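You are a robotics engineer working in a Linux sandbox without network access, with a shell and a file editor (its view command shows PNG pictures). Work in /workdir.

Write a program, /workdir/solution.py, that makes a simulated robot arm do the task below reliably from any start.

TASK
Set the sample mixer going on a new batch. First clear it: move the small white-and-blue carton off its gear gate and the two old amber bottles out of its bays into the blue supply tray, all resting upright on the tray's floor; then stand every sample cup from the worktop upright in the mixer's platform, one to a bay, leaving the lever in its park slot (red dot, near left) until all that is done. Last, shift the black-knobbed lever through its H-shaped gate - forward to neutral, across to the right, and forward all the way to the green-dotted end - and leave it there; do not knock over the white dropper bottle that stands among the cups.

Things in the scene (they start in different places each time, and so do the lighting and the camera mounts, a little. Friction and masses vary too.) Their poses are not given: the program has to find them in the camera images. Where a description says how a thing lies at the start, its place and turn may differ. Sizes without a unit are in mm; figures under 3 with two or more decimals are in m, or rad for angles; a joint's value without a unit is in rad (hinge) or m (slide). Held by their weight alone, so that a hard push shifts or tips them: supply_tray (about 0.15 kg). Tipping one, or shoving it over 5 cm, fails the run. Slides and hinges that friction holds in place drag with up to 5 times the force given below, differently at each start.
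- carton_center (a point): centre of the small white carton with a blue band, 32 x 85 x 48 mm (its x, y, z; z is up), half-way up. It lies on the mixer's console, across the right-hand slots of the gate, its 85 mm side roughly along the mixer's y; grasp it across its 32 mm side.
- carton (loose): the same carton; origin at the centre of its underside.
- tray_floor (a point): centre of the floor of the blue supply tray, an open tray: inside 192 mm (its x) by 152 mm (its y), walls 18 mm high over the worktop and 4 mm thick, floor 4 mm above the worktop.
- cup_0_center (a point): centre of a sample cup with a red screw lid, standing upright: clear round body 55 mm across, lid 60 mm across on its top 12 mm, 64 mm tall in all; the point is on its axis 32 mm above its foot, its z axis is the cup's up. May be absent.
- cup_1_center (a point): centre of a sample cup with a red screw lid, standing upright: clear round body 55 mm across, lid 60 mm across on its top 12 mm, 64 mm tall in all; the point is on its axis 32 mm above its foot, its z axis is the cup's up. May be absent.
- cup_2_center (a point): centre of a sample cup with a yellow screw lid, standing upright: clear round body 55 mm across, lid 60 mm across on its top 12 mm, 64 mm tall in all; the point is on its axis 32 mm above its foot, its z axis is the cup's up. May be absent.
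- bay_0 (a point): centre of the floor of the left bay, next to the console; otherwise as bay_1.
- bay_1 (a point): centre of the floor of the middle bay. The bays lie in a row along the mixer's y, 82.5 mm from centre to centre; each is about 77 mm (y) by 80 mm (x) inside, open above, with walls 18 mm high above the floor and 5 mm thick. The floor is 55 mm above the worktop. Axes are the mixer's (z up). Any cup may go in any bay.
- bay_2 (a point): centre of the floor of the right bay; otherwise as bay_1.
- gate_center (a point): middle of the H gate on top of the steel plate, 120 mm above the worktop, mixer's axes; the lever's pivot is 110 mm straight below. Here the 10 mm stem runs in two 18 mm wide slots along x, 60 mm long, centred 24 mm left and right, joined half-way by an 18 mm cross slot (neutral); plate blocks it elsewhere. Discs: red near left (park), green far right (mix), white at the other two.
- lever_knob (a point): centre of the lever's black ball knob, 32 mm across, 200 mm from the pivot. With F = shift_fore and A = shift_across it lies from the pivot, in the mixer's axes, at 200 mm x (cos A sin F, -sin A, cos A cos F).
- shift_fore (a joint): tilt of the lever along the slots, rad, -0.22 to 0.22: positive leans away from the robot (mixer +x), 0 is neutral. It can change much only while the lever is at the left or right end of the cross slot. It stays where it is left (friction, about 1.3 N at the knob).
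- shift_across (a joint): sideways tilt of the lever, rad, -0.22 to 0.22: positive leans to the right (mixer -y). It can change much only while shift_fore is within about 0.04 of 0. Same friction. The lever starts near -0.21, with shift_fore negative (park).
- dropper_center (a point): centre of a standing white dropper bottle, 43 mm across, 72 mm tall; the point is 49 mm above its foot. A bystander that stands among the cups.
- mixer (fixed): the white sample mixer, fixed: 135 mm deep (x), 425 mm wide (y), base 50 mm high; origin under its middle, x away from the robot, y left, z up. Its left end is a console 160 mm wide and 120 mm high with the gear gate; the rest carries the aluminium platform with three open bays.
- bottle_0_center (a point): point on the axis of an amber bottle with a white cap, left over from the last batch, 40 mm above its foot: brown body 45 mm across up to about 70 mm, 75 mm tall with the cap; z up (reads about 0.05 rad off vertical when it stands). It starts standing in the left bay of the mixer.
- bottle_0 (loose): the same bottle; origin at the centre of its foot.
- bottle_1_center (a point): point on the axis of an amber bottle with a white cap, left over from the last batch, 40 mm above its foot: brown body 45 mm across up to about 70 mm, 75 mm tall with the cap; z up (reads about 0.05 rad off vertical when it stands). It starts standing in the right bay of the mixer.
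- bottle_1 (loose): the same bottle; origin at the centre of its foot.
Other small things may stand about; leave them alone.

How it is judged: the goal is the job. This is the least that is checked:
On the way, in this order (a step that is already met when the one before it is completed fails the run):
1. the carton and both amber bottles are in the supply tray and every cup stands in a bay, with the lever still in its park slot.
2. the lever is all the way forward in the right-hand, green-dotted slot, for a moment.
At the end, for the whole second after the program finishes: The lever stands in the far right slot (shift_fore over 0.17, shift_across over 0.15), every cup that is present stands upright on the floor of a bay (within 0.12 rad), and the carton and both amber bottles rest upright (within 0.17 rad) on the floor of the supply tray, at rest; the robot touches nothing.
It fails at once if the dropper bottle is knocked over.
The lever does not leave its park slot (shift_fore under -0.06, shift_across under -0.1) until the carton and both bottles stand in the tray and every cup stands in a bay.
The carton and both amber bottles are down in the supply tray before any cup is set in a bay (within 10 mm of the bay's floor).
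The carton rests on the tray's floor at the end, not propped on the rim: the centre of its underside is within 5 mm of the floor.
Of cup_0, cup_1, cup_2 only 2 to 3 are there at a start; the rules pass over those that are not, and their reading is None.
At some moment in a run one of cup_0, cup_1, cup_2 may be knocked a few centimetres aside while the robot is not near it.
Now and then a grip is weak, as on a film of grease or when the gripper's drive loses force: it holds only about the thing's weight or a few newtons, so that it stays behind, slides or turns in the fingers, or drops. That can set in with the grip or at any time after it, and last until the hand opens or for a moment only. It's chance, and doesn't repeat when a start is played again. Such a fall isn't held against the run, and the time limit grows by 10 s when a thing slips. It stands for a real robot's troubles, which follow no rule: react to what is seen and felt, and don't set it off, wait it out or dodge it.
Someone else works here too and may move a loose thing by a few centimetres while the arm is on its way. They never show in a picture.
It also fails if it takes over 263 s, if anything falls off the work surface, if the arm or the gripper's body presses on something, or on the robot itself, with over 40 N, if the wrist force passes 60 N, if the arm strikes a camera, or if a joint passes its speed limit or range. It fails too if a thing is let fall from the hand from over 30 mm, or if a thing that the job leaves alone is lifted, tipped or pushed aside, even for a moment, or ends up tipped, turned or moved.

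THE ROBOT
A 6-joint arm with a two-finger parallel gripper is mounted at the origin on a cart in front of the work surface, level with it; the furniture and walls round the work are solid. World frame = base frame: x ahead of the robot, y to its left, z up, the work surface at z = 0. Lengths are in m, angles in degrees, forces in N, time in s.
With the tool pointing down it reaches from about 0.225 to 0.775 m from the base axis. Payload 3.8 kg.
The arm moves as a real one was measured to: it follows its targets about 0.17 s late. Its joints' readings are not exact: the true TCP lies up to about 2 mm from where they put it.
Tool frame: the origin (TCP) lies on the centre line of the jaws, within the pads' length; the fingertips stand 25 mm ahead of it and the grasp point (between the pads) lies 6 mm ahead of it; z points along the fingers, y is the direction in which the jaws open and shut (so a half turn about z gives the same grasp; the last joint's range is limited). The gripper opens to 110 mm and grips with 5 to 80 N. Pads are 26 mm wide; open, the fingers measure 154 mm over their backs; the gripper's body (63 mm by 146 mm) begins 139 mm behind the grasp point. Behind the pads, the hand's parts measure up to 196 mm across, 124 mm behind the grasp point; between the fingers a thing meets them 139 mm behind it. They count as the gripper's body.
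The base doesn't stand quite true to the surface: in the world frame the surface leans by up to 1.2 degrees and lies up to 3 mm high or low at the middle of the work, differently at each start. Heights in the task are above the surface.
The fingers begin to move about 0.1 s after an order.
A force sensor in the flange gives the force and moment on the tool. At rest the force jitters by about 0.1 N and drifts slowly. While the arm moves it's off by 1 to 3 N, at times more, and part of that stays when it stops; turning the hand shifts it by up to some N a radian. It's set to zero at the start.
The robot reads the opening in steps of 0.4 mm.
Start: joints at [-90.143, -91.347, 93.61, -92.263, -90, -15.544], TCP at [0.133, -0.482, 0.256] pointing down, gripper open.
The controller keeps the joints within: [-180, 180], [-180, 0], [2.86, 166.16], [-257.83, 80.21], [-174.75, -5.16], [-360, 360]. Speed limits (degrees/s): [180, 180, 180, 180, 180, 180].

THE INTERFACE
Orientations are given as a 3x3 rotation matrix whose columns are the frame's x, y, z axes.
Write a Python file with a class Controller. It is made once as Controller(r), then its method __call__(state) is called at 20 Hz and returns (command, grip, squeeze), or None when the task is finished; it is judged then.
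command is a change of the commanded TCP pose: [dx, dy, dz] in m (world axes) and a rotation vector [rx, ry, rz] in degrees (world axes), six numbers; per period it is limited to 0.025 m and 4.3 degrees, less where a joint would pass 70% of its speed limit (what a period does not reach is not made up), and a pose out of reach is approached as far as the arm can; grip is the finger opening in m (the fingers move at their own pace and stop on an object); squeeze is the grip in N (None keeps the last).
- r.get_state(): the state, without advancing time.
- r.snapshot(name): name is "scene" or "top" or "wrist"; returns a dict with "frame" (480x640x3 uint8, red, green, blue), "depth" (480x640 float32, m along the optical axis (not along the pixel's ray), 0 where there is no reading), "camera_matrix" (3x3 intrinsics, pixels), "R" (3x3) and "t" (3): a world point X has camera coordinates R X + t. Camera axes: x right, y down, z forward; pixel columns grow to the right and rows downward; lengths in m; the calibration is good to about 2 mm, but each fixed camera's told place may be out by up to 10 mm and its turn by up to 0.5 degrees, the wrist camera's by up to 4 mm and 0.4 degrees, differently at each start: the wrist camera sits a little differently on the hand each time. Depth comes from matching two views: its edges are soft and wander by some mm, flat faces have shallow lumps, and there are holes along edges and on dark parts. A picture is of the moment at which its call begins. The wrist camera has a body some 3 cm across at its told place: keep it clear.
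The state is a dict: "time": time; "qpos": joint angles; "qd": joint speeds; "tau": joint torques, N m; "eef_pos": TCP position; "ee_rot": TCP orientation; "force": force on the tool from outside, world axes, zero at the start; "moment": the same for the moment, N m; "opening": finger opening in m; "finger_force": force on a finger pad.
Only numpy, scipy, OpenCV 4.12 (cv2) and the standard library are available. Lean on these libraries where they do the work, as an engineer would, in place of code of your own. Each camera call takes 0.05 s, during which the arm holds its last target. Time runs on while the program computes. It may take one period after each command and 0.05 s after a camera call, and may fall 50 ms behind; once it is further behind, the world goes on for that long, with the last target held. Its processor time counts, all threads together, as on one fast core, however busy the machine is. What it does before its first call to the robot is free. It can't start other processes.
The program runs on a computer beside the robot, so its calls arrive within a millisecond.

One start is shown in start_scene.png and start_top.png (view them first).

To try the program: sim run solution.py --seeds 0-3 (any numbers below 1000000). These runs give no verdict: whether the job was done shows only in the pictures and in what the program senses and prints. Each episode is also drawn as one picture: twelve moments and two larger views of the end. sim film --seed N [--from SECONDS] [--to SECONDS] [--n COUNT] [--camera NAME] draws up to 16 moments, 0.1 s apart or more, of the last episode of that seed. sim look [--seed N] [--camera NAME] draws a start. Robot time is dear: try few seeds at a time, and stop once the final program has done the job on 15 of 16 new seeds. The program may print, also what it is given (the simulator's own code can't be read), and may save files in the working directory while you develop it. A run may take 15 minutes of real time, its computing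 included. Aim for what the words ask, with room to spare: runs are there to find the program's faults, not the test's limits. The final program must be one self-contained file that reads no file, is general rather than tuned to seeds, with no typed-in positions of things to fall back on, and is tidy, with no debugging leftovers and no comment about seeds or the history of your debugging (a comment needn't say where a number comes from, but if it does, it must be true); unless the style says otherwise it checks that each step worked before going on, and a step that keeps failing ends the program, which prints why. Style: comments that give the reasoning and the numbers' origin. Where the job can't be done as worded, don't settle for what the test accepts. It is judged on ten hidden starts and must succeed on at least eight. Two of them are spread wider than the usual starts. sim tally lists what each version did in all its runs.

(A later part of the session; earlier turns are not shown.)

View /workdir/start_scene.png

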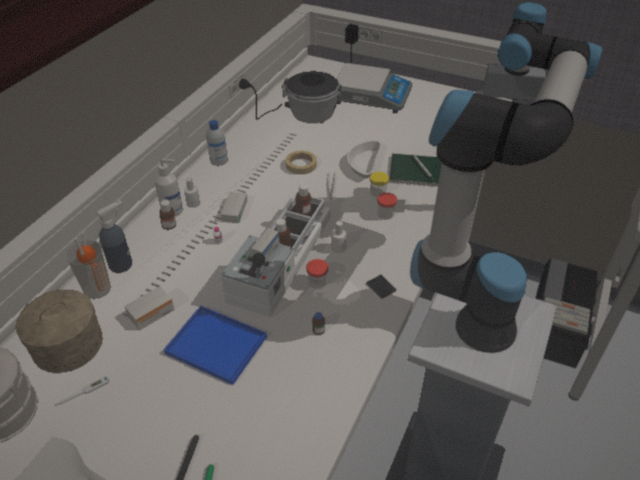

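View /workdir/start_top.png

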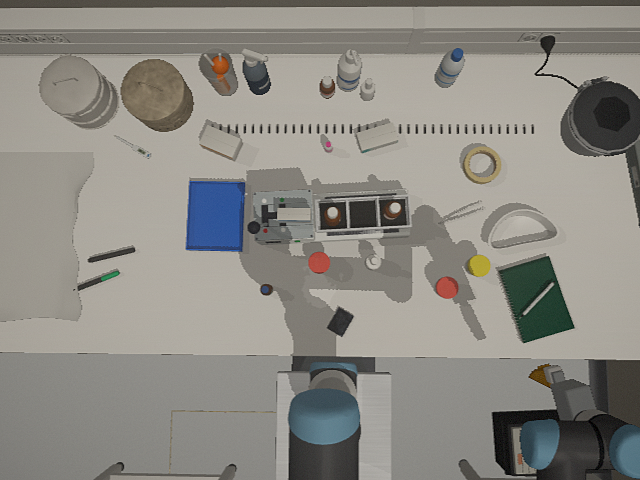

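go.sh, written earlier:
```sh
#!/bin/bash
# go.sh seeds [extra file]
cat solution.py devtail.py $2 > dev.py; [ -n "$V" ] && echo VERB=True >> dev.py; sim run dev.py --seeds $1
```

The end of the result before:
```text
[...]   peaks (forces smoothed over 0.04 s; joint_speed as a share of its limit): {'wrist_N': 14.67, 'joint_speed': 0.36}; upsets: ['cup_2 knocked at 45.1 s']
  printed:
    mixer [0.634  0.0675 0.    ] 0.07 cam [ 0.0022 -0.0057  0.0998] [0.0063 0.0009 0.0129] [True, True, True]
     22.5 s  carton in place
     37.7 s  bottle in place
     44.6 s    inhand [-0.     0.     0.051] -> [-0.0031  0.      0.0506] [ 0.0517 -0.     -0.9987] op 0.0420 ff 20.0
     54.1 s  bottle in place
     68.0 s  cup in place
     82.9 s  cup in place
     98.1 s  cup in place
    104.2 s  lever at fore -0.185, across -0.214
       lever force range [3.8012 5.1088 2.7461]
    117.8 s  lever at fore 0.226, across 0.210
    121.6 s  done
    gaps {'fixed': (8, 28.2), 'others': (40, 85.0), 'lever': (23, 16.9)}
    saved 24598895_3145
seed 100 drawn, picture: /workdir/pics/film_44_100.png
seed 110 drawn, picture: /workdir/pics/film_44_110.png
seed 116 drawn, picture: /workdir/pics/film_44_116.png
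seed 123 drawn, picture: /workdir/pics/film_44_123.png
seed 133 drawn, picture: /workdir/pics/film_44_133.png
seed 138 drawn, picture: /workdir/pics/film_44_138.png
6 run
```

```bash
cd /workdir && ls && wc solution.py && grep -n "def red_dot_pixel" -A45 solution.py && cat t5.py && cat go.sh && cat drop.py && ls data
```

```bash
cd /workdir && sed -n 1,700p solution.py
```

```text
a1.py
a2.py
data
dev.py
devtail.py
drop.py
ed.py
go.sh
looks.txt
m.png
m1.png
pics
probe0.py
probe1.py
solution.py
start_scene.png
start_top.png
t1.py
t2.py
t3.py
t4.py
t5.py
t6.py
util.py
 1440  8573 70566 solution.py
383:def red_dot_pixel(view, mixer):
384-    """The park dot's centre in the picture, or None if it isn't wholly in sight."""
385-    v, u = np.nonzero(view.colour("red", 1))
386-    points = view.on_level(u, v, RED_DOT[2])
387-    near = norm(mixer.into(points) - RED_DOT, axis=1) < 0.018
388-    if near.sum() < 30:
389-        return None
390-    size = cv2.minAreaRect(points[near, :2].astype(np.float32))[1]
391-    return (u[near].mean(), v[near].mean()) if 0.009 < min(size) and max(size) < 0.016 else None   # it measures 12 mm
392-
393-
394-# ---------------------------------------------------------------- things
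395-
396-class Shape:
397-    """A kind of thing, with its origin at the centre of its foot.
398-
399-    `parts` are signed-distance functions. Pixels of the colour `mark` belong to the first
400-    part (which has no others, if `plain`); that tells one end from the other and the thing
401-    from its look-alikes.
402-    """
403-
404-    def __init__(self, name, parts, size, grasp_height, mark=None, plain=False):
405-        self.name, self.parts, self.size, self.mark, self.plain = name, parts, np.array(size), mark, plain
406-        self.grasp_height, self.round = grasp_height, size[0] == size[1]
407-        grid = np.mgrid[-0.048:0.049:0.006, -0.048:0.049:0.006, -0.003:0.1:0.006].reshape(3, -1).T
408-        grid = grid[np.abs(self.distance(grid)) < 0.0035]
409-        slope = np.stack([self.distance(grid + e) - self.distance(grid - e) for e in 1e-4 * np.eye(3)], -1)
410-        self.normals = slope / np.maximum(norm(slope, axis=1, keepdims=True), 1e-9)
411-        self.surface = grid - self.normals * self.distance(grid)[:, None]
412-        self.height = self.surface[:, 2].max()      # as the camera sees it
413-
414-    def distance(self, points):
415-        return np.min([part(points) for part in self.parts], axis=0)
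416-
417-    def misfit(self, points, marked):
418-        distances = [part(points) for part in self.parts]
419-        return np.where(marked, distances[0], np.min(distances[1:] if self.plain else distances, axis=0))
420-
421-
422-# Grasp heights keep the fingertips, 19 mm lower, over the bay walls and level with the
423-# tray's rim. The parts' radii and the bottle's heights are measured from wrist pictures:
424-# the bottle looks 92 mm tall, though the fingers feel about the task's 75.
425-CARTON = Shape("carton", [lambda p: box(p, (0, 0, 0.024), (0.016, 0.0425, 0.024))], (0.032, 0.085, 0.048), 0.033)
426-BOTTLE = Shape("bottle", [lambda p: cylinder(p, 0.021, 0, 0.062), lambda p: cylinder(p, 0.0125, 0.04, 0.092)],
427-               (0.045, 0.045, 0.075), 0.045, "amber")
428-CUP = Shape("cup", [lambda p: cylinder(p, 0.029, 0.052, 0.064), lambda p: cylinder(p, 0.0255, 0, 0.054)],
from util import *
import solution as S
rows=[]
for f in sorted(glob.glob('data/r_*')):
    try:d,C,W,view=load(f[7:-4])
    except Exception as e: continue
    row=[];ar=[]
    for k in (1,2,3):
        v=view(k);(pv,pu),_,_=v.project(W.mixer.out([S.RED_DOT]));a=cv2.getRectSubPix(bgr(d['shots'][k]),(50,50),(float(pu[0]),float(pv[0])))
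        row.append(cv2.resize(a,None,fx=3,fy=3,interpolation=0))
        y,x=np.nonzero(v.colour('red',1));P=W.mixer.into(v.on_level(x,y,.12))-S.RED_DOT;n=np.linalg.norm(P,axis=1)<.015
        ar.append((round(n.sum()*((v.camera.p[2]-.12)/v.K[0,0])**2*1e6),(P[n].mean(0)[:2]*1e3).round(1).tolist()))
    print(f,ar);rows.append(np.vstack(row))
cv2.imwrite('m.png',np.hstack(rows))
#!/bin/bash
# go.sh seeds [extra file]
cat solution.py devtail.py $2 > dev.py; [ -n "$V" ] && echo VERB=True >> dev.py; sim run dev.py --seeds $1

_D=Controller
class Controller(_D):
    """lets go in mid-carry on purpose, to exercise the recovery"""
    def __init__(s,r):
        _D.__init__(s,r);s.rng=np.random.default_rng();s.n=0;s.done=set();s.timer=None;s.drops=0
    def transfer(s,t):
        s.cur=t;yield from _D.transfer(s,t)
    def follow(s,poses,speed,limit=20.,watch=None):
        if speed==.18 and id(s.cur) not in s.done and s.cur.shape.name in KINDS and s.drops<MAXD:
            s.done.add(id(s.cur));s.drops+=1
            L=norm(np.diff(poses[:,:3],axis=0),axis=1).sum();s.timer=int(s.rng.uniform(.05,1)*L/.18*20)+1
        return (yield from _D.follow(s,poses,speed,limit,watch))
    def __call__(s,st):
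        c=_D.__call__(s,st)
        if c and s.timer is not None:
            s.timer-=1
            if s.timer==0:s.w=st['opening'];print('DROP',st['time'],s.hand.p)
            if -5<s.timer<=0:c=(c[0],s.w+.006,c[2])
        return c
KINDS=('carton','bottle');MAXD=3
p0_1799221531.961.pkl
p1_1799221612.306.pkl
p1_1799221613.468.pkl
r_24466798_3104.pkl
r_24466848_3106.pkl
r_24466974_3103.pkl
r_24467176_3101.pkl
r_24591382_3137.pkl
r_24598895_3145.pkl
```

```text
"""Clear the sample mixer, load the cups and shift its lever to "mix".

The top camera gives a rough map; the wrist camera, calibrated on the mixer, gives the
poses that are acted on. Each thing goes round one loop - find it, grasp it, carry it,
set it down, find it again - until it is seen standing at its goal, so a thing that was
moved, left behind, dropped or toppled is dealt with by the same code as any other.

Everything is in metres, radians and newtons, in the *table frame*: the base frame
turned and lifted so that the worktop is z = 0. A hand pose is the vector
(x, y, z, yaw, lean_x, lean_y): pointing down with the tool's x at `yaw`, then leaned by
a horizontal rotation vector. Sizes come from the task, or else from wrist pictures.
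"""
from itertools import product

import cv2
import numpy as np
from scipy import ndimage
from scipy.optimize import least_squares
from scipy.sparse import coo_matrix
from scipy.sparse.csgraph import dijkstra
from scipy.spatial import cKDTree
from scipy.spatial.transform import Rotation

cv2.setNumThreads(1)
norm = np.linalg.norm
UP = np.array([0.0, 0.0, 1.0])
PERIOD = 0.05

# Hand, along the tool's z from the TCP.
TIP, GRASP_POINT, FULL_OPEN = 0.025, 0.006, 0.110
JAW_ROOM = 0.026        # opening beyond a thing's width: 13 mm a side for errors of some 3 mm
SQUEEZE = 20.0          # ample for loads of 1 to 2 N, and lets a load slide before the wrist is strained
MAX_LEAN = np.radians(50)   # standing a lying thing up takes 45 degrees each way
WORK_YAW = 1.5 * np.pi  # jaws along x and the camera on the left: clear of neighbouring bays
TURNS = np.radians([0, 90, -90, 180, 45, -45, 135, -135])     # other yaws to try, in order
TRAVEL_Z = 0.275        # fingertips 24 mm over the knob at its highest (226 mm)

# Mixer, in its own frame. The y of the gate and of the middle bay, and the red dot's
# place, are measured from wrist pictures.
MIXER_HALF, BAY_WALL_TOP = (0.0675, 0.2125), 0.073
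BAYS = np.array([[0.0, -0.081 + 0.0825 * k, 0.055] for k in (1, 0, -1)])
CONSOLE = np.array([0.0, 0.1325, 0.120])
PIVOT = np.array([0.0, 0.158, 0.010])
RED_DOT = np.array([-0.040, 0.182, 0.120])
LEVER_LENGTH, KNOB_RADIUS = 0.200, 0.016
SLOT_ACROSS = 0.21      # the stem is free from 0.18 (slot wall) to 0.22 (joint stop)
SLOT_END = 0.22

# Tray, in its own frame.
TRAY_INSIDE, TRAY_WALL, TRAY_FLOOR, TRAY_RIM = np.array([0.096, 0.076]), 0.004, 0.004, 0.018

CELL = 0.005            # height maps
MAP_ORIGIN, MAP_SHAPE = np.array([0.10, -0.80]), (170, 320)     # covers the arm's reach
PLAN = MAP_ORIGIN + (np.moveaxis(np.indices(MAP_SHAPE), 0, -1) + 0.5) * CELL     # cell centres


class Stop(Exception):
    """A step keeps failing; the message says which."""


# ---------------------------------------------------------------- geometry

class Frame:
    """A rigid pose: `out` maps local points to the parent frame, `into` maps back."""

    def __init__(self, p=(0, 0, 0), R=np.eye(3)):
        self.p, self.R = np.array(p, float), R

    def out(self, points):
        return np.asarray(points) @ self.R.T + self.p

    def into(self, points):
        return (np.asarray(points) - self.p) @ self.R

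    def __matmul__(self, other):
        return Frame(self.out(other.p), self.R @ other.R)

    def inverse(self):
        return Frame(-self.p @ self.R, self.R.T)

    @property
    def yaw(self):
        return np.arctan2(self.R[1, 0], self.R[0, 0])


def turn(*rotvec):
    return cv2.Rodrigues(np.array(rotvec, float))[0]


def flat(x, y, yaw, z=0.0):
    return Frame((x, y, z), turn(0, 0, yaw))


def angle(a, b):
    return np.arctan2(norm(np.cross(a, b)), np.dot(a, b))


def swing(a, b):
    """Rotation vector of the shortest turn from direction a to direction b."""
    axis = np.cross(a, b)
    return axis / max(norm(axis), 1e-9) * angle(a, b)


def wrap(a, period=2 * np.pi):
    return (a + period / 2) % period - period / 2


def hand_frame(pose):
    return Frame(pose[:3], turn(pose[4], pose[5], 0) @ turn(0, 0, pose[3]) @ np.diag([1, -1, -1]))


def hand_pose(frame):
    """Inverse of hand_frame. Yaw is kept in 45..405 degrees, well inside joint 6's range."""
    lean = swing(-UP, frame.R[:, 2])
    yaw = Frame(R=turn(*-lean) @ frame.R).yaw
    return np.r_[frame.p, (yaw - np.pi / 4) % (2 * np.pi) + np.pi / 4, lean[:2]]


def raised(pose, z):
    return np.r_[pose[:2], z, pose[3:]]


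def box(points, centre, half):
    """Signed distance to a box."""
    d = np.abs(points - centre) - half
    return norm(np.maximum(d, 0), axis=-1) + np.minimum(d.max(-1), 0)


def cylinder(points, radius, z0, z1):
    """Signed distance to a cylinder on the z axis."""
    rz = np.stack([np.hypot(points[..., 0], points[..., 1]), points[..., 2]], -1)
    return box(rz, (0, (z0 + z1) / 2), (radius, (z1 - z0) / 2))


def mixer_distance(points):
    in_row = np.abs(points - BAYS[1])
    in_row[..., 1] = np.minimum(in_row[..., 1], np.abs(in_row[..., 1] - 0.0825))
    bays = box(in_row[..., :2], 0, (0.040, 0.03875))
    platform = box(points, (0, BAYS[1, 1], 0), (0.045, 0.126, BAY_WALL_TOP))
    platform = np.maximum(platform, -np.maximum(bays, BAYS[1, 2] - points[..., 2]))
    base = box(points, (0, 0, 0), (*MIXER_HALF, 0.050))
    console = box(points, (0, CONSOLE[1], 0), (0.066, 0.079, CONSOLE[2]))
    return np.minimum(np.minimum(base, console), platform)


def tray_distance(points):
    outside = box(points, 0, np.r_[TRAY_INSIDE + TRAY_WALL, TRAY_RIM])
    hollow = np.maximum(box(points[..., :2], 0, TRAY_INSIDE), TRAY_FLOOR - points[..., 2])
    return np.maximum(outside, -hollow)


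def lever_axis(fore, across):
    return np.array([np.cos(across) * np.sin(fore), -np.sin(across), np.cos(across) * np.cos(fore)])


def lever_distance(points, fore, across):
    axis, v = lever_axis(fore, across), points - PIVOT
    stem = norm(v - np.clip(v @ axis, 0, LEVER_LENGTH)[..., None] * axis, axis=-1) - 0.008
    return np.minimum(stem, norm(v - LEVER_LENGTH * axis, axis=-1) - KNOB_RADIUS)


def hand_points(opening):
    """Points on the outside of the hand, in the tool frame.

    The fingers thicken from the tip to 22 mm behind the pads and 43 mm at the root. The
    camera's box surrounds its told place; the wrist is taken as 100 mm across.
    """
    fingers = [(x, side * (opening / 2 + share * np.interp(-z, (-TIP, 0.012, 0.06), (0.006, 0.022, 0.043))), z)
               for z in np.linspace(TIP, -0.11, 16) for x in (-0.013, 0, 0.013)
               for side in (-1, 1) for share in (0, 0.5, 1)]
    body = product((-0.032, 0, 0.032), np.linspace(-0.098, 0.098, 15), (-0.118, -0.16, -0.2))
    camera = product((-0.105, -0.085, -0.06), (-0.02, 0.01, 0.04), (-0.175, -0.215))
    wrist = product((-0.05, 0.05), (-0.03, 0.03), (-0.25, -0.3, -0.35))
    return np.array([*fingers, *body, *camera, *wrist])


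def inner_wrist(hand):
    """Centre of joint 4 for a hand Frame, and whether the arm reaches it.

    The link lengths are a UR5e's, which the start pose agrees with. The elbow is kept
    bent: 0.80 of the 0.817 m that the upper arm and forearm span.
    """
    joint5 = hand.out((0, 0, -0.316))
    radius = norm(joint5[:2])
    base = np.arctan2(joint5[1], joint5[0]) - np.arcsin(min(0.1333 / radius, 1))
    shoulder_axis = np.array([-np.sin(base), np.cos(base), 0])
    link = np.cross(shoulder_axis, hand.R[:, 2])
    joint4 = joint5 + 0.0997 * link / norm(link)
    span = norm(joint4 - 0.1333 * shoulder_axis - 0.1625 * UP)
    return joint4, radius > 0.27 and 0.25 < span < 0.80


def within_reach(pose):
    """The pose, drawn towards the middle of the arm's range as far as reach demands."""
    pose = np.array(pose, float)
    for _ in range(40):
        if inner_wrist(hand_frame(pose))[1]:
            break
        pose[:2] *= 0.99 if norm(pose[:2]) > 0.5 else 1.02
    return pose


def cells(points):
    index = np.floor((np.asarray(points)[..., :2] - MAP_ORIGIN) / CELL).astype(int)
    return tuple(np.moveaxis(np.clip(index, 0, np.array(MAP_SHAPE) - 1), -1, 0))


def height_map(points):
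    heights = np.zeros(MAP_SHAPE, np.float32)
    np.maximum.at(heights, cells(points), points[:, 2])
    return heights


def clusters(points, least):
    """Index arrays of the groups of at least `least` points that adjoin in plan."""
    labels = ndimage.label(height_map(points) > 0, np.ones((3, 3)))[0][cells(points)]
    return [np.flatnonzero(labels == k) for k in np.flatnonzero(np.bincount(labels) >= least)]


def thin(items, count):
    return items[np.linspace(0, len(items) - 1, min(count, len(items))).astype(int)]


def robust_fit(residuals, start, scales=(0.008, 0.002), loss="cauchy"):
    """Least squares that first pulls in from afar, then heeds little but the close points."""
    for scale in scales:
        start = least_squares(lambda x: residuals(x) / scale, start, loss=loss, x_scale="jac",
                              ftol=1e-4, max_nfev=20).x
    return start


# ---------------------------------------------------------------- pictures

class View:
    """One picture as points in the table frame, with the colour classes the job needs."""

    def __init__(self, shot, camera, stride):
        self.camera, self.K, self.depth = camera, shot["camera_matrix"], shot["depth"]
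        self.hsv = cv2.cvtColor(shot["frame"], cv2.COLOR_RGB2HSV)
        self.stride = stride
        # Soft depth edges leave points hanging in the air between near and far: drop them.
        kernel = np.ones((3, 3), np.uint8)
        nearest = cv2.erode(np.where(self.depth > 0, self.depth, np.float32(9)), kernel)
        self.nearest = cv2.erode(nearest, kernel)
        smooth = (self.depth > 0) & (cv2.dilate(self.depth, kernel) - nearest < 0.03 * self.depth)
        self.valid = smooth[::stride, ::stride]
        v, u = np.mgrid[:self.depth.shape[0]:stride, :self.depth.shape[1]:stride]
        self.points = camera.out(self.rays(u, v) * self.depth[::stride, ::stride, None])

    def rays(self, u, v):
        K = self.K
        return np.stack([(u - K[0, 2]) / K[0, 0], (v - K[1, 2]) / K[1, 1], np.ones(np.shape(u))], -1)

    def on_level(self, u, v, z):
        """Where the rays of pixels meet the level z: colour edges are sharper than depth's."""
        rays = self.rays(u, v) @ self.camera.R.T
        return self.camera.p + rays * (z - self.camera.p[2]) / rays[..., 2:]

    def colour(self, name, stride=None):
        """Hue and saturation only, as shadows and lighting change the brightness a lot."""
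        step = stride or self.stride
        hue, saturation, value = np.moveaxis(self.hsv[::step, ::step], -1, 0)
        red = (hue < 7) | (hue > 168)
        # Glare washes lids out to a saturation of 110, amber to 60; white in warm light stays under 55.
        # The carton's band measures 104 in hue, the tray 110.
        hues, least = {"red": (red, 75), "lid": (red | ((hue > 18) & (hue < 40)), 75),
                       "amber": (red | (hue < 20), 60), "blue": ((hue > 98) & (hue < 125), 90),
                       "band": ((hue > 95) & (hue < 108), 60)}[name]
        return hues & (saturation > least) & (value > 20)

    def project(self, points):
        """Pixel indices of points, their depths, and which of them are in the picture."""
        local = self.camera.into(points)
        pixel = local @ self.K.T
        vu = np.rint(pixel[:, 1::-1] / np.maximum(pixel[:, 2:], 1e-3)).astype(int)
        clipped = np.clip(vu, 0, np.array(self.depth.shape) - 1)
        return tuple(clipped.T), local[:, 2], np.all(vu == clipped, axis=1)

    def beyond(self, points, depth_map):
        """How far behind each point the camera saw a surface; NaN where it can't tell."""
        pixels, depth, inside = self.project(points)
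        return np.where(inside & (self.depth[pixels] > 0), depth_map[pixels] - depth, np.nan)

    def hide_hand(self, hand, opening):
        x, y, z = np.moveaxis(hand.into(self.points), -1, 0)
        across = np.abs(y) - opening / 2
        fingers = (np.abs(x) < 0.024) & (across > -0.005) & (across < 0.055) & (z < TIP + 0.008)
        self.valid = self.valid & ~ndimage.binary_dilation(fingers | ((z < -0.085) & self.valid), iterations=2)


def told_camera(shot):
    return Frame(shot["t"], shot["R"]).inverse()


def plane_frame(height, lean_x, lean_y):
    return Frame((0, 0, height), turn(lean_x, lean_y, 0))


def in_work_area(points):
    """Over the worktop and within the arm's reach."""
    return (points[..., 0] > 0.22) & (norm(points[..., :2], axis=-1) < 0.86) & (points[..., 2] > -0.04)


def rough_mixer(view):
    """(x, y, yaw) of the mixer, by matching its height profile to the top camera's map."""
    heights = height_map(view.points[view.valid & in_work_area(view.points)])
    heights = np.minimum(cv2.morphologyEx(heights, cv2.MORPH_CLOSE, np.ones((3, 3))), CONSOLE[2])
    margin = 48     # cells: half the mixer's length and a little more
    heights = np.pad(heights, margin).astype(np.float32)
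    grid = np.moveaxis(np.mgrid[-margin:margin + 1, -margin:margin + 1], 0, -1) * CELL
    best = (np.inf,)
    for yaw in np.radians(np.arange(-45, 46, 3)):
        local = grid @ turn(0, 0, yaw)[:2, :2]
        outline = box(local, 0, MIXER_HALF)
        model = np.where(outline > 0, 0, np.where(local[..., 1] > 0.0525, CONSOLE[2], 0.06))
        misfit = cv2.matchTemplate(heights, model.astype(np.float32), cv2.TM_SQDIFF,
                                   mask=(outline < 0.02).astype(np.float32))
        index = np.unravel_index(misfit.argmin(), misfit.shape)
        best = min(best, (misfit[index], *PLAN[index], yaw))
    return np.array(best[1:])


def rough_tray(view):
    points = view.points[view.valid & view.colour("blue") & in_work_area(view.points)]
    points = points[(points[:, 2] > -0.02) & (points[:, 2] < 0.04)] * (1, 1, 0) + TRAY_RIM * UP
    groups = clusters(points, 1000)     # the whole tray is some 4000 pixels
    if not groups:
        raise Stop("the supply tray is not in the top camera's picture")
    centre, size, degrees = cv2.minAreaRect(points[max(groups, key=len), :2].astype(np.float32))
    return flat(*centre, wrap(np.radians(degrees + 90 * (size[0] < size[1])), np.pi))


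def lid_centre(xy):
    """Middle of the fullest lid-sized disc of points, which tells touching lids apart."""
    tree, radius = cKDTree(xy), CUP.size[0] / 2
    seeds = thin(xy, 200)
    centre = seeds[tree.query_ball_point(seeds, radius, return_length=True).argmax()]
    for _ in range(3):
        centre = xy[tree.query_ball_point(centre, radius)].mean(0)
    return centre


def rough_cups(view):
    """Foot positions of the cups: lid-coloured discs at a lid's height."""
    points = view.points[view.valid & view.colour("lid") & in_work_area(view.points)]
    xy, feet = points[np.abs(points[:, 2] - CUP.height) < 0.02, :2], []
    while len(xy):
        centre = lid_centre(xy)
        inside = norm(xy - centre, axis=1) < 0.036
        if inside.sum() < 150:      # a lid is some 380 pixels
            break
        feet.append((*centre, 0))
        xy = xy[~inside]
< truncated lines 354-399 >
...our `mark` belong to the first
    part (which has no others, if `plain`); that tells one end from the other and the thing
    from its look-alikes.
    """

    def __init__(self, name, parts, size, grasp_height, mark=None, plain=False):
        self.name, self.parts, self.size, self.mark, self.plain = name, parts, np.array(size), mark, plain
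        self.grasp_height, self.round = grasp_height, size[0] == size[1]
        grid = np.mgrid[-0.048:0.049:0.006, -0.048:0.049:0.006, -0.003:0.1:0.006].reshape(3, -1).T
        grid = grid[np.abs(self.distance(grid)) < 0.0035]
        slope = np.stack([self.distance(grid + e) - self.distance(grid - e) for e in 1e-4 * np.eye(3)], -1)
        self.normals = slope / np.maximum(norm(slope, axis=1, keepdims=True), 1e-9)
        self.surface = grid - self.normals * self.distance(grid)[:, None]
        self.height = self.surface[:, 2].max()      # as the camera sees it

    def distance(self, points):
        return np.min([part(points) for part in self.parts], axis=0)

    def misfit(self, points, marked):
        distances = [part(points) for part in self.parts]
        return np.where(marked, distances[0], np.min(distances[1:] if self.plain else distances, axis=0))


# Grasp heights keep the fingertips, 19 mm lower, over the bay walls and level with the
# tray's rim. The parts' radii and the bottle's heights are measured from wrist pictures:
# the bottle looks 92 mm tall, though the fingers feel about the task's 75.
CARTON = Shape("carton", [lambda p: box(p, (0, 0, 0.024), (0.016, 0.0425, 0.024))], (0.032, 0.085, 0.048), 0.033)
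BOTTLE = Shape("bottle", [lambda p: cylinder(p, 0.021, 0, 0.062), lambda p: cylinder(p, 0.0125, 0.04, 0.092)],
               (0.045, 0.045, 0.075), 0.045, "amber")
CUP = Shape("cup", [lambda p: cylinder(p, 0.029, 0.052, 0.064), lambda p: cylinder(p, 0.0255, 0, 0.054)],
            (0.060, 0.060, 0.064), 0.050, "lid", plain=True)


class Thing:
    def __init__(self, shape, frame, slot=None):
        self.shape, self.frame = shape, frame
        self.slot = slot        # where in the tray it should go, if there is room
        self.seen = False       # False while `frame` is only a guess
        self.tumbled = False    # it fell, and which end is its top hasn't been seen since

    @property
    def centre(self):
        return self.frame.out(self.shape.height / 2 * UP)

    @property
    def tilt(self):
        return angle(self.frame.R[:, 2], UP)

    @property
    def surface(self):
        return self.frame.out(self.shape.surface)

    def distance(self, points):
        return self.shape.distance(self.frame.into(points))


class Load:
    """A thing in the jaws."""

    def __init__(self, thing, held, width, safe_opening, origin):
        self.thing, self.width, self.origin = thing, width, origin      # origin: hand pose of the grasp
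        self.held = self.grasped = held     # its Frame in the tool frame: now, and at the grasp
        self.release = min(safe_opening, width + 0.02)
        self.rest = self.tray = None        # Frame it is to rest at, and the tray's when that was chosen


def resting_up(shape, R):
    """How a thing held at R (in the tool frame) gets set down: (attitude, direction to turn up).

    The hand can lean so far and no more: it stands (0), else it lies (1), else it stays on
    its head (2). The 0.1 rad to spare is for things that settle a little in the grip.
    """
    axis = R[:, 2]
    side = axis * axis[2] - UP
    sides = [side] if shape.round else [sign * R[:, k] for k in (0, 1) for sign in (1, -1)]
    for attitude, up in [(0, axis)] + [(1, side) for side in sides]:
        if norm(up) > 0.1 and angle(up, -UP) < MAX_LEAN + 0.1:
            return attitude, up
    return 2, -axis


def fit_shape(shape, points, marked, start, freedoms, close=False):
    """Fit a shape's pose from `start`.

    `freedoms` picks from 0..5: shifts along x, y, z and turns about them, round the shape's
    centre. A start known to be `close` isn't drawn away by the points of a touching neighbour.
    """
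    middle = Frame(shape.height / 2 * UP)
    centre = start.out(middle.p)
    some = thin(np.arange(len(points)), 400)
    points, marked = points[some], marked[some]

    def frame(x):
        step = x @ np.eye(6)[freedoms]
        return Frame(centre + step[:3], turn(*step[3:]) @ start.R) @ middle.inverse()

    def residuals(x):       # the weak pull towards the start fixes a round thing's spin
        return np.r_[shape.misfit(frame(x).into(points), marked), 0.003 * x]

    x = np.zeros(len(freedoms))
    return frame(robust_fit(residuals, x, (0.002,), "arctan") if close else robust_fit(residuals, x))


def sight_of(shape, frame, view):
    """Of a shape's surface points that face the camera: how many it sees, sees through, and all."""
    surface = frame.out(shape.surface)
    sight = view.camera.p - surface
    facing = np.sum(shape.normals @ frame.R.T * sight, 1) > 0.4 * norm(sight, axis=1)
    hollow = view.beyond(surface[facing], view.nearest) > 0.007     # forgives edges 2 pixels of wander
    solid = (view.beyond(surface[facing], view.depth) > -0.007) & ~hollow
    return solid.sum(), hollow.sum(), facing.sum()


def fit_quality(shape, frame, points, marked, view):
    """Near 1 if the pose explains the points and the camera doesn't see through it."""
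    local = frame.into(points)
    explained = np.abs(shape.misfit(local, marked)) < 0.004
    # Points well clear of it may be a neighbour's, and count for little.
    share = np.average(explained, weights=np.where(shape.distance(local) < 0.015, 1, 0.3))
    if explained.sum() < 40 or (shape.mark and np.mean(marked[explained]) < 0.06):
        return 0.0
    solid, hollow, facing = sight_of(shape, frame, view)
    return share * solid / max(solid + hollow, 0.5 * facing, 1)


def fit_resting(thing, points, marked, view, surroundings):
    """(quality, Frame) of a thing in a cluster: upright if that fits well, else in any attitude."""
    shape = thing.shape
    crown = points[marked] if shape is CUP else points
    top = np.percentile(crown[:, 2], 95)
    crown = crown[crown[:, 2] > top - 0.008, :2].astype(np.float32)
    centre, size, degrees = cv2.minAreaRect(crown)
    centre = lid_centre(crown) if shape is CUP else centre
    across = wrap(np.radians(degrees + 90 * (size[0] > size[1])), np.pi)

    def attempt(start, freedoms=(0, 1, 2, 3, 4, 5), close=False):
        frame = fit_shape(shape, points, marked, start, list(freedoms), close)
        sunk = -surroundings(frame.out(shape.surface)).min()     # a real pose isn't inside anything
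        return fit_quality(shape, frame, points, marked, view) * np.interp(sunk, (0.004, 0.012), (1, 0.3)), frame

    upright = attempt(flat(*centre, across, top - shape.height), (0, 1, 2, 5), close=shape is CUP)
    if upright[0] > 0.8:
        return upright
    if shape.round:
        attitudes = [turn(0, 0, yaw) @ turn(0, tilt, 0) for yaw in across + np.arange(4) * np.pi / 2
                     for tilt in (0.6, np.pi / 2)] + [turn(np.pi, 0, 0)]
    else:
        attitudes = [turn(0, 0, across) @ R for R in
                     (turn(0, np.pi / 2, 0), turn(np.pi / 2, 0, 0), turn(0.5, 0, 0), turn(-0.5, 0, 0))]
    fits = [attempt(upright[1]), attempt(thing.frame, close=True)]
    for R in attitudes:
        surface = shape.surface @ R.T
        foot = np.r_[points[:, :2].mean(0) - surface[:, :2].mean(0), top - surface[:, 2].max()]
        fits.append(attempt(Frame(foot, R)))
    best = max(fits, key=lambda fit: fit[0])
    return best if best[0] > upright[0] + 0.07 else upright


def band_seen(frame, view):
    """Whether the carton's band is where this pose puts it; None if that side is out of sight.

    The band runs along the top of one long side only, taken as the carton's -x.
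    """
    strip = frame.out([(-0.016, y, 0.041) for y in np.linspace(-0.035, 0.035, 21)])
    pixels, _, inside = view.project(strip)
    if not inside.all() or angle(-frame.R[:, 0], view.camera.p - strip[10]) > 1.2:
        return None
    return view.colour("band", 1)[pixels].mean() > 0.3


def orient_carton(carton, frame, view):
    """Of the four poses that fill the same box, the one the carton is most likely in.

    It tumbles about its long side sooner than end over end; after a fall the band decides.
    """
    middle = Frame(CARTON.height / 2 * UP)
    poses = [frame @ middle @ Frame(R=np.diag(signs)) @ middle.inverse()
             for signs in ((1, 1, 1), (-1, -1, 1), (-1, 1, -1), (1, -1, -1))]

    def likelihood(pose):
        band = band_seen(pose, view) if carton.tumbled else None
        return np.sum(pose.R * carton.frame.R, axis=0) @ (0, 1, 0.5) + (0 if band is None else 10 if band else -10)

    best = max(poses, key=likelihood)
    carton.tumbled = carton.tumbled and not band_seen(best, view)
    return best


class World:
    """What is known of the scene: models of the job's things and points for all else."""

    def __init__(self, mixer, tray):
        self.mixer, self.tray = mixer, tray
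        self.lever = (-0.2, -0.21)
        self.things = []
        self.others = np.empty((0, 3))      # points of all that no model accounts for
        self.columns = cKDTree(self.others)
        self.clutter = np.zeros(MAP_SHAPE)  # heights of the bystanders at the start

    def fixed_distance(self, points):
        return np.min([points[..., 2], mixer_distance(self.mixer.into(points)),
                       tray_distance(self.tray.into(points))], axis=0)

    def lever_distance(self, points):
        return lever_distance(self.mixer.into(points), *self.lever)

    def loose_mask(self, view, margin):
        """Pixels that show neither worktop, mixer, lever nor tray."""
        mask = view.valid & (view.points[..., 2] > margin) & in_work_area(view.points)
        points = view.points[mask]
        mask[mask] = np.minimum(self.fixed_distance(points), self.lever_distance(points)) > margin
        return ndimage.binary_opening(mask, np.ones((2, 2)))

    def unexplained(self, points, margin, but=None):
        keep = np.ones(len(points), bool)
        for thing in self.things:
            if thing.seen and thing is not but:
                keep &= thing.distance(points) > margin
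        return keep

    def is_clutter(self, points):
        heights = self.clutter[cells(points)]
        return (heights > 0) & (points[:, 2] < heights + 0.025)     # the top camera rounds peaks off

    def absorb(self, view):
        """Replace the bystanders' points wherever this view had sight of them."""
        for thing in self.things:
            solid, hollow, _ = sight_of(thing.shape, thing.frame, view)
            if hollow > max(solid, 15):     # no longer there; its points count as a bystander's
                thing.seen = False
        hidden = ~(view.beyond(self.others, view.depth) > -0.015)
        points = np.vstack([self.others[hidden], view.points[self.loose_mask(view, 0.008)]])
        points = points[self.unexplained(points, 0.012)]
        self.others = points[np.unique(np.floor(points / CELL), axis=0, return_index=True)[1]]
        # What stands under a point can't be seen, so each counts as a column on the worktop.
        columns = [self.others[self.others[:, 2] >= drop] - drop * UP for drop in np.arange(0, 0.2, 0.008)]
        self.columns = cKDTree(np.vstack(columns), balanced_tree=False)

    def find(self, thing, view, radius):
        """Update a thing's pose from the nearest cluster that fits it; True if one does."""
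        mask = self.loose_mask(view, 0.006)
        mask &= norm(view.points[..., :2] - thing.centre[:2], axis=-1) < radius + 0.05
        mask[mask] = self.unexplained(view.points[mask], 0.006, but=thing)
        points = view.points[mask]
        marked = view.colour(thing.shape.mark)[mask] if thing.shape.mark else np.zeros(len(points), bool)
        # Bystanders can look like the job's things, and a thing may have come to lie against one.
        known = self.is_clutter(points)
        own = ~known | (marked & (thing.shape is CUP))
        groups = [g if known[g].mean() < 0.15 else g[own[g]] for g in clusters(points, 80) if known[g].mean() < 0.75]
        groups = [g for g in groups if len(g) >= 80 and (not thing.shape.mark or marked[g].mean() > 0.04)]
        groups.sort(key=lambda g: norm(points[g, :2].mean(0) - thing.centre[:2]))
        for group in groups[:4]:
            quality, frame = fit_resting(thing, points[group], marked[group], view, self.fixed_distance)
            if quality > 0.5:
                thing.frame = orient_carton(thing, frame, view) if thing.shape is CARTON else frame
                thing.seen = True
                return True
        return False

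    def find_knob(self, view):
        """Update the lever's angles; returns the knob's centre, or None if it isn't seen."""
        points = view.points[view.valid & (view.points[..., 2] > 0.19)]
        points = points[box(self.mixer.into(points), PIVOT + LEVER_LENGTH * UP, (0.07, 0.07, 0.025)) < 0]
        if len(points) < 30:
            return None
        knob = robust_fit(lambda c: norm(points - c, axis=1) - KNOB_RADIUS, np.median(points, 0) - 0.012 * UP)
        x, y, z = self.mixer.into(knob) - PIVOT
        if abs(norm((x, y, z)) - LEVER_LENGTH) > 0.01:
            return None
        self.lever = (np.arctan2(x, z), np.arctan2(-y, np.hypot(x, z)))
        return knob

    def bay_of(self, point):
        offsets = np.abs(self.mixer.into(point) - BAYS)[:, :2].max(1)
        return offsets.argmin() if offsets.min() < 0.04 else None

    def at_goal(self, thing):
        """Upright on the right floor; the limits lie inside the task's."""
        foot = thing.frame.p
        if not thing.seen or thing.tilt > 0.1:
            return False
        if thing.shape is CUP:
            return self.bay_of(foot) is not None and abs(foot[2] - BAYS[0, 2]) < 0.006
        inside = box(self.tray.into(thing.surface)[:, :2], 0, TRAY_INSIDE).max() < 0.004
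        return inside and abs(foot[2] - TRAY_FLOOR) < 0.006

    def choose(self, thing, candidates, opening, held=None, width=None):
        """The first hand pose of `candidates` with room all round, else the roomiest.

        Returns (pose, room): room is 1 with 4 mm to the rigid surroundings and 12 mm to
        anything that could be knocked, and 0 or less on touching. A set-down gives the
        `held` load's Frame; a grasp gives the `width` the jaws will shut to, since they
        mustn't catch a wall along with the thing.
        """
        neighbours = [t for t in self.things if t.seen and t is not thing]
        outline = hand_points(opening)
        if width:
            sweep = np.vstack([hand_points(between) for between in np.arange(width, opening, 0.008)])
            outline = np.vstack([outline, sweep[sweep[:, 2] > -0.015]])
        load = held.out(thin(thing.shape.surface, 200)) if held else np.empty((0, 3))
        best = (None, -np.inf)
        for pose in candidates:
```

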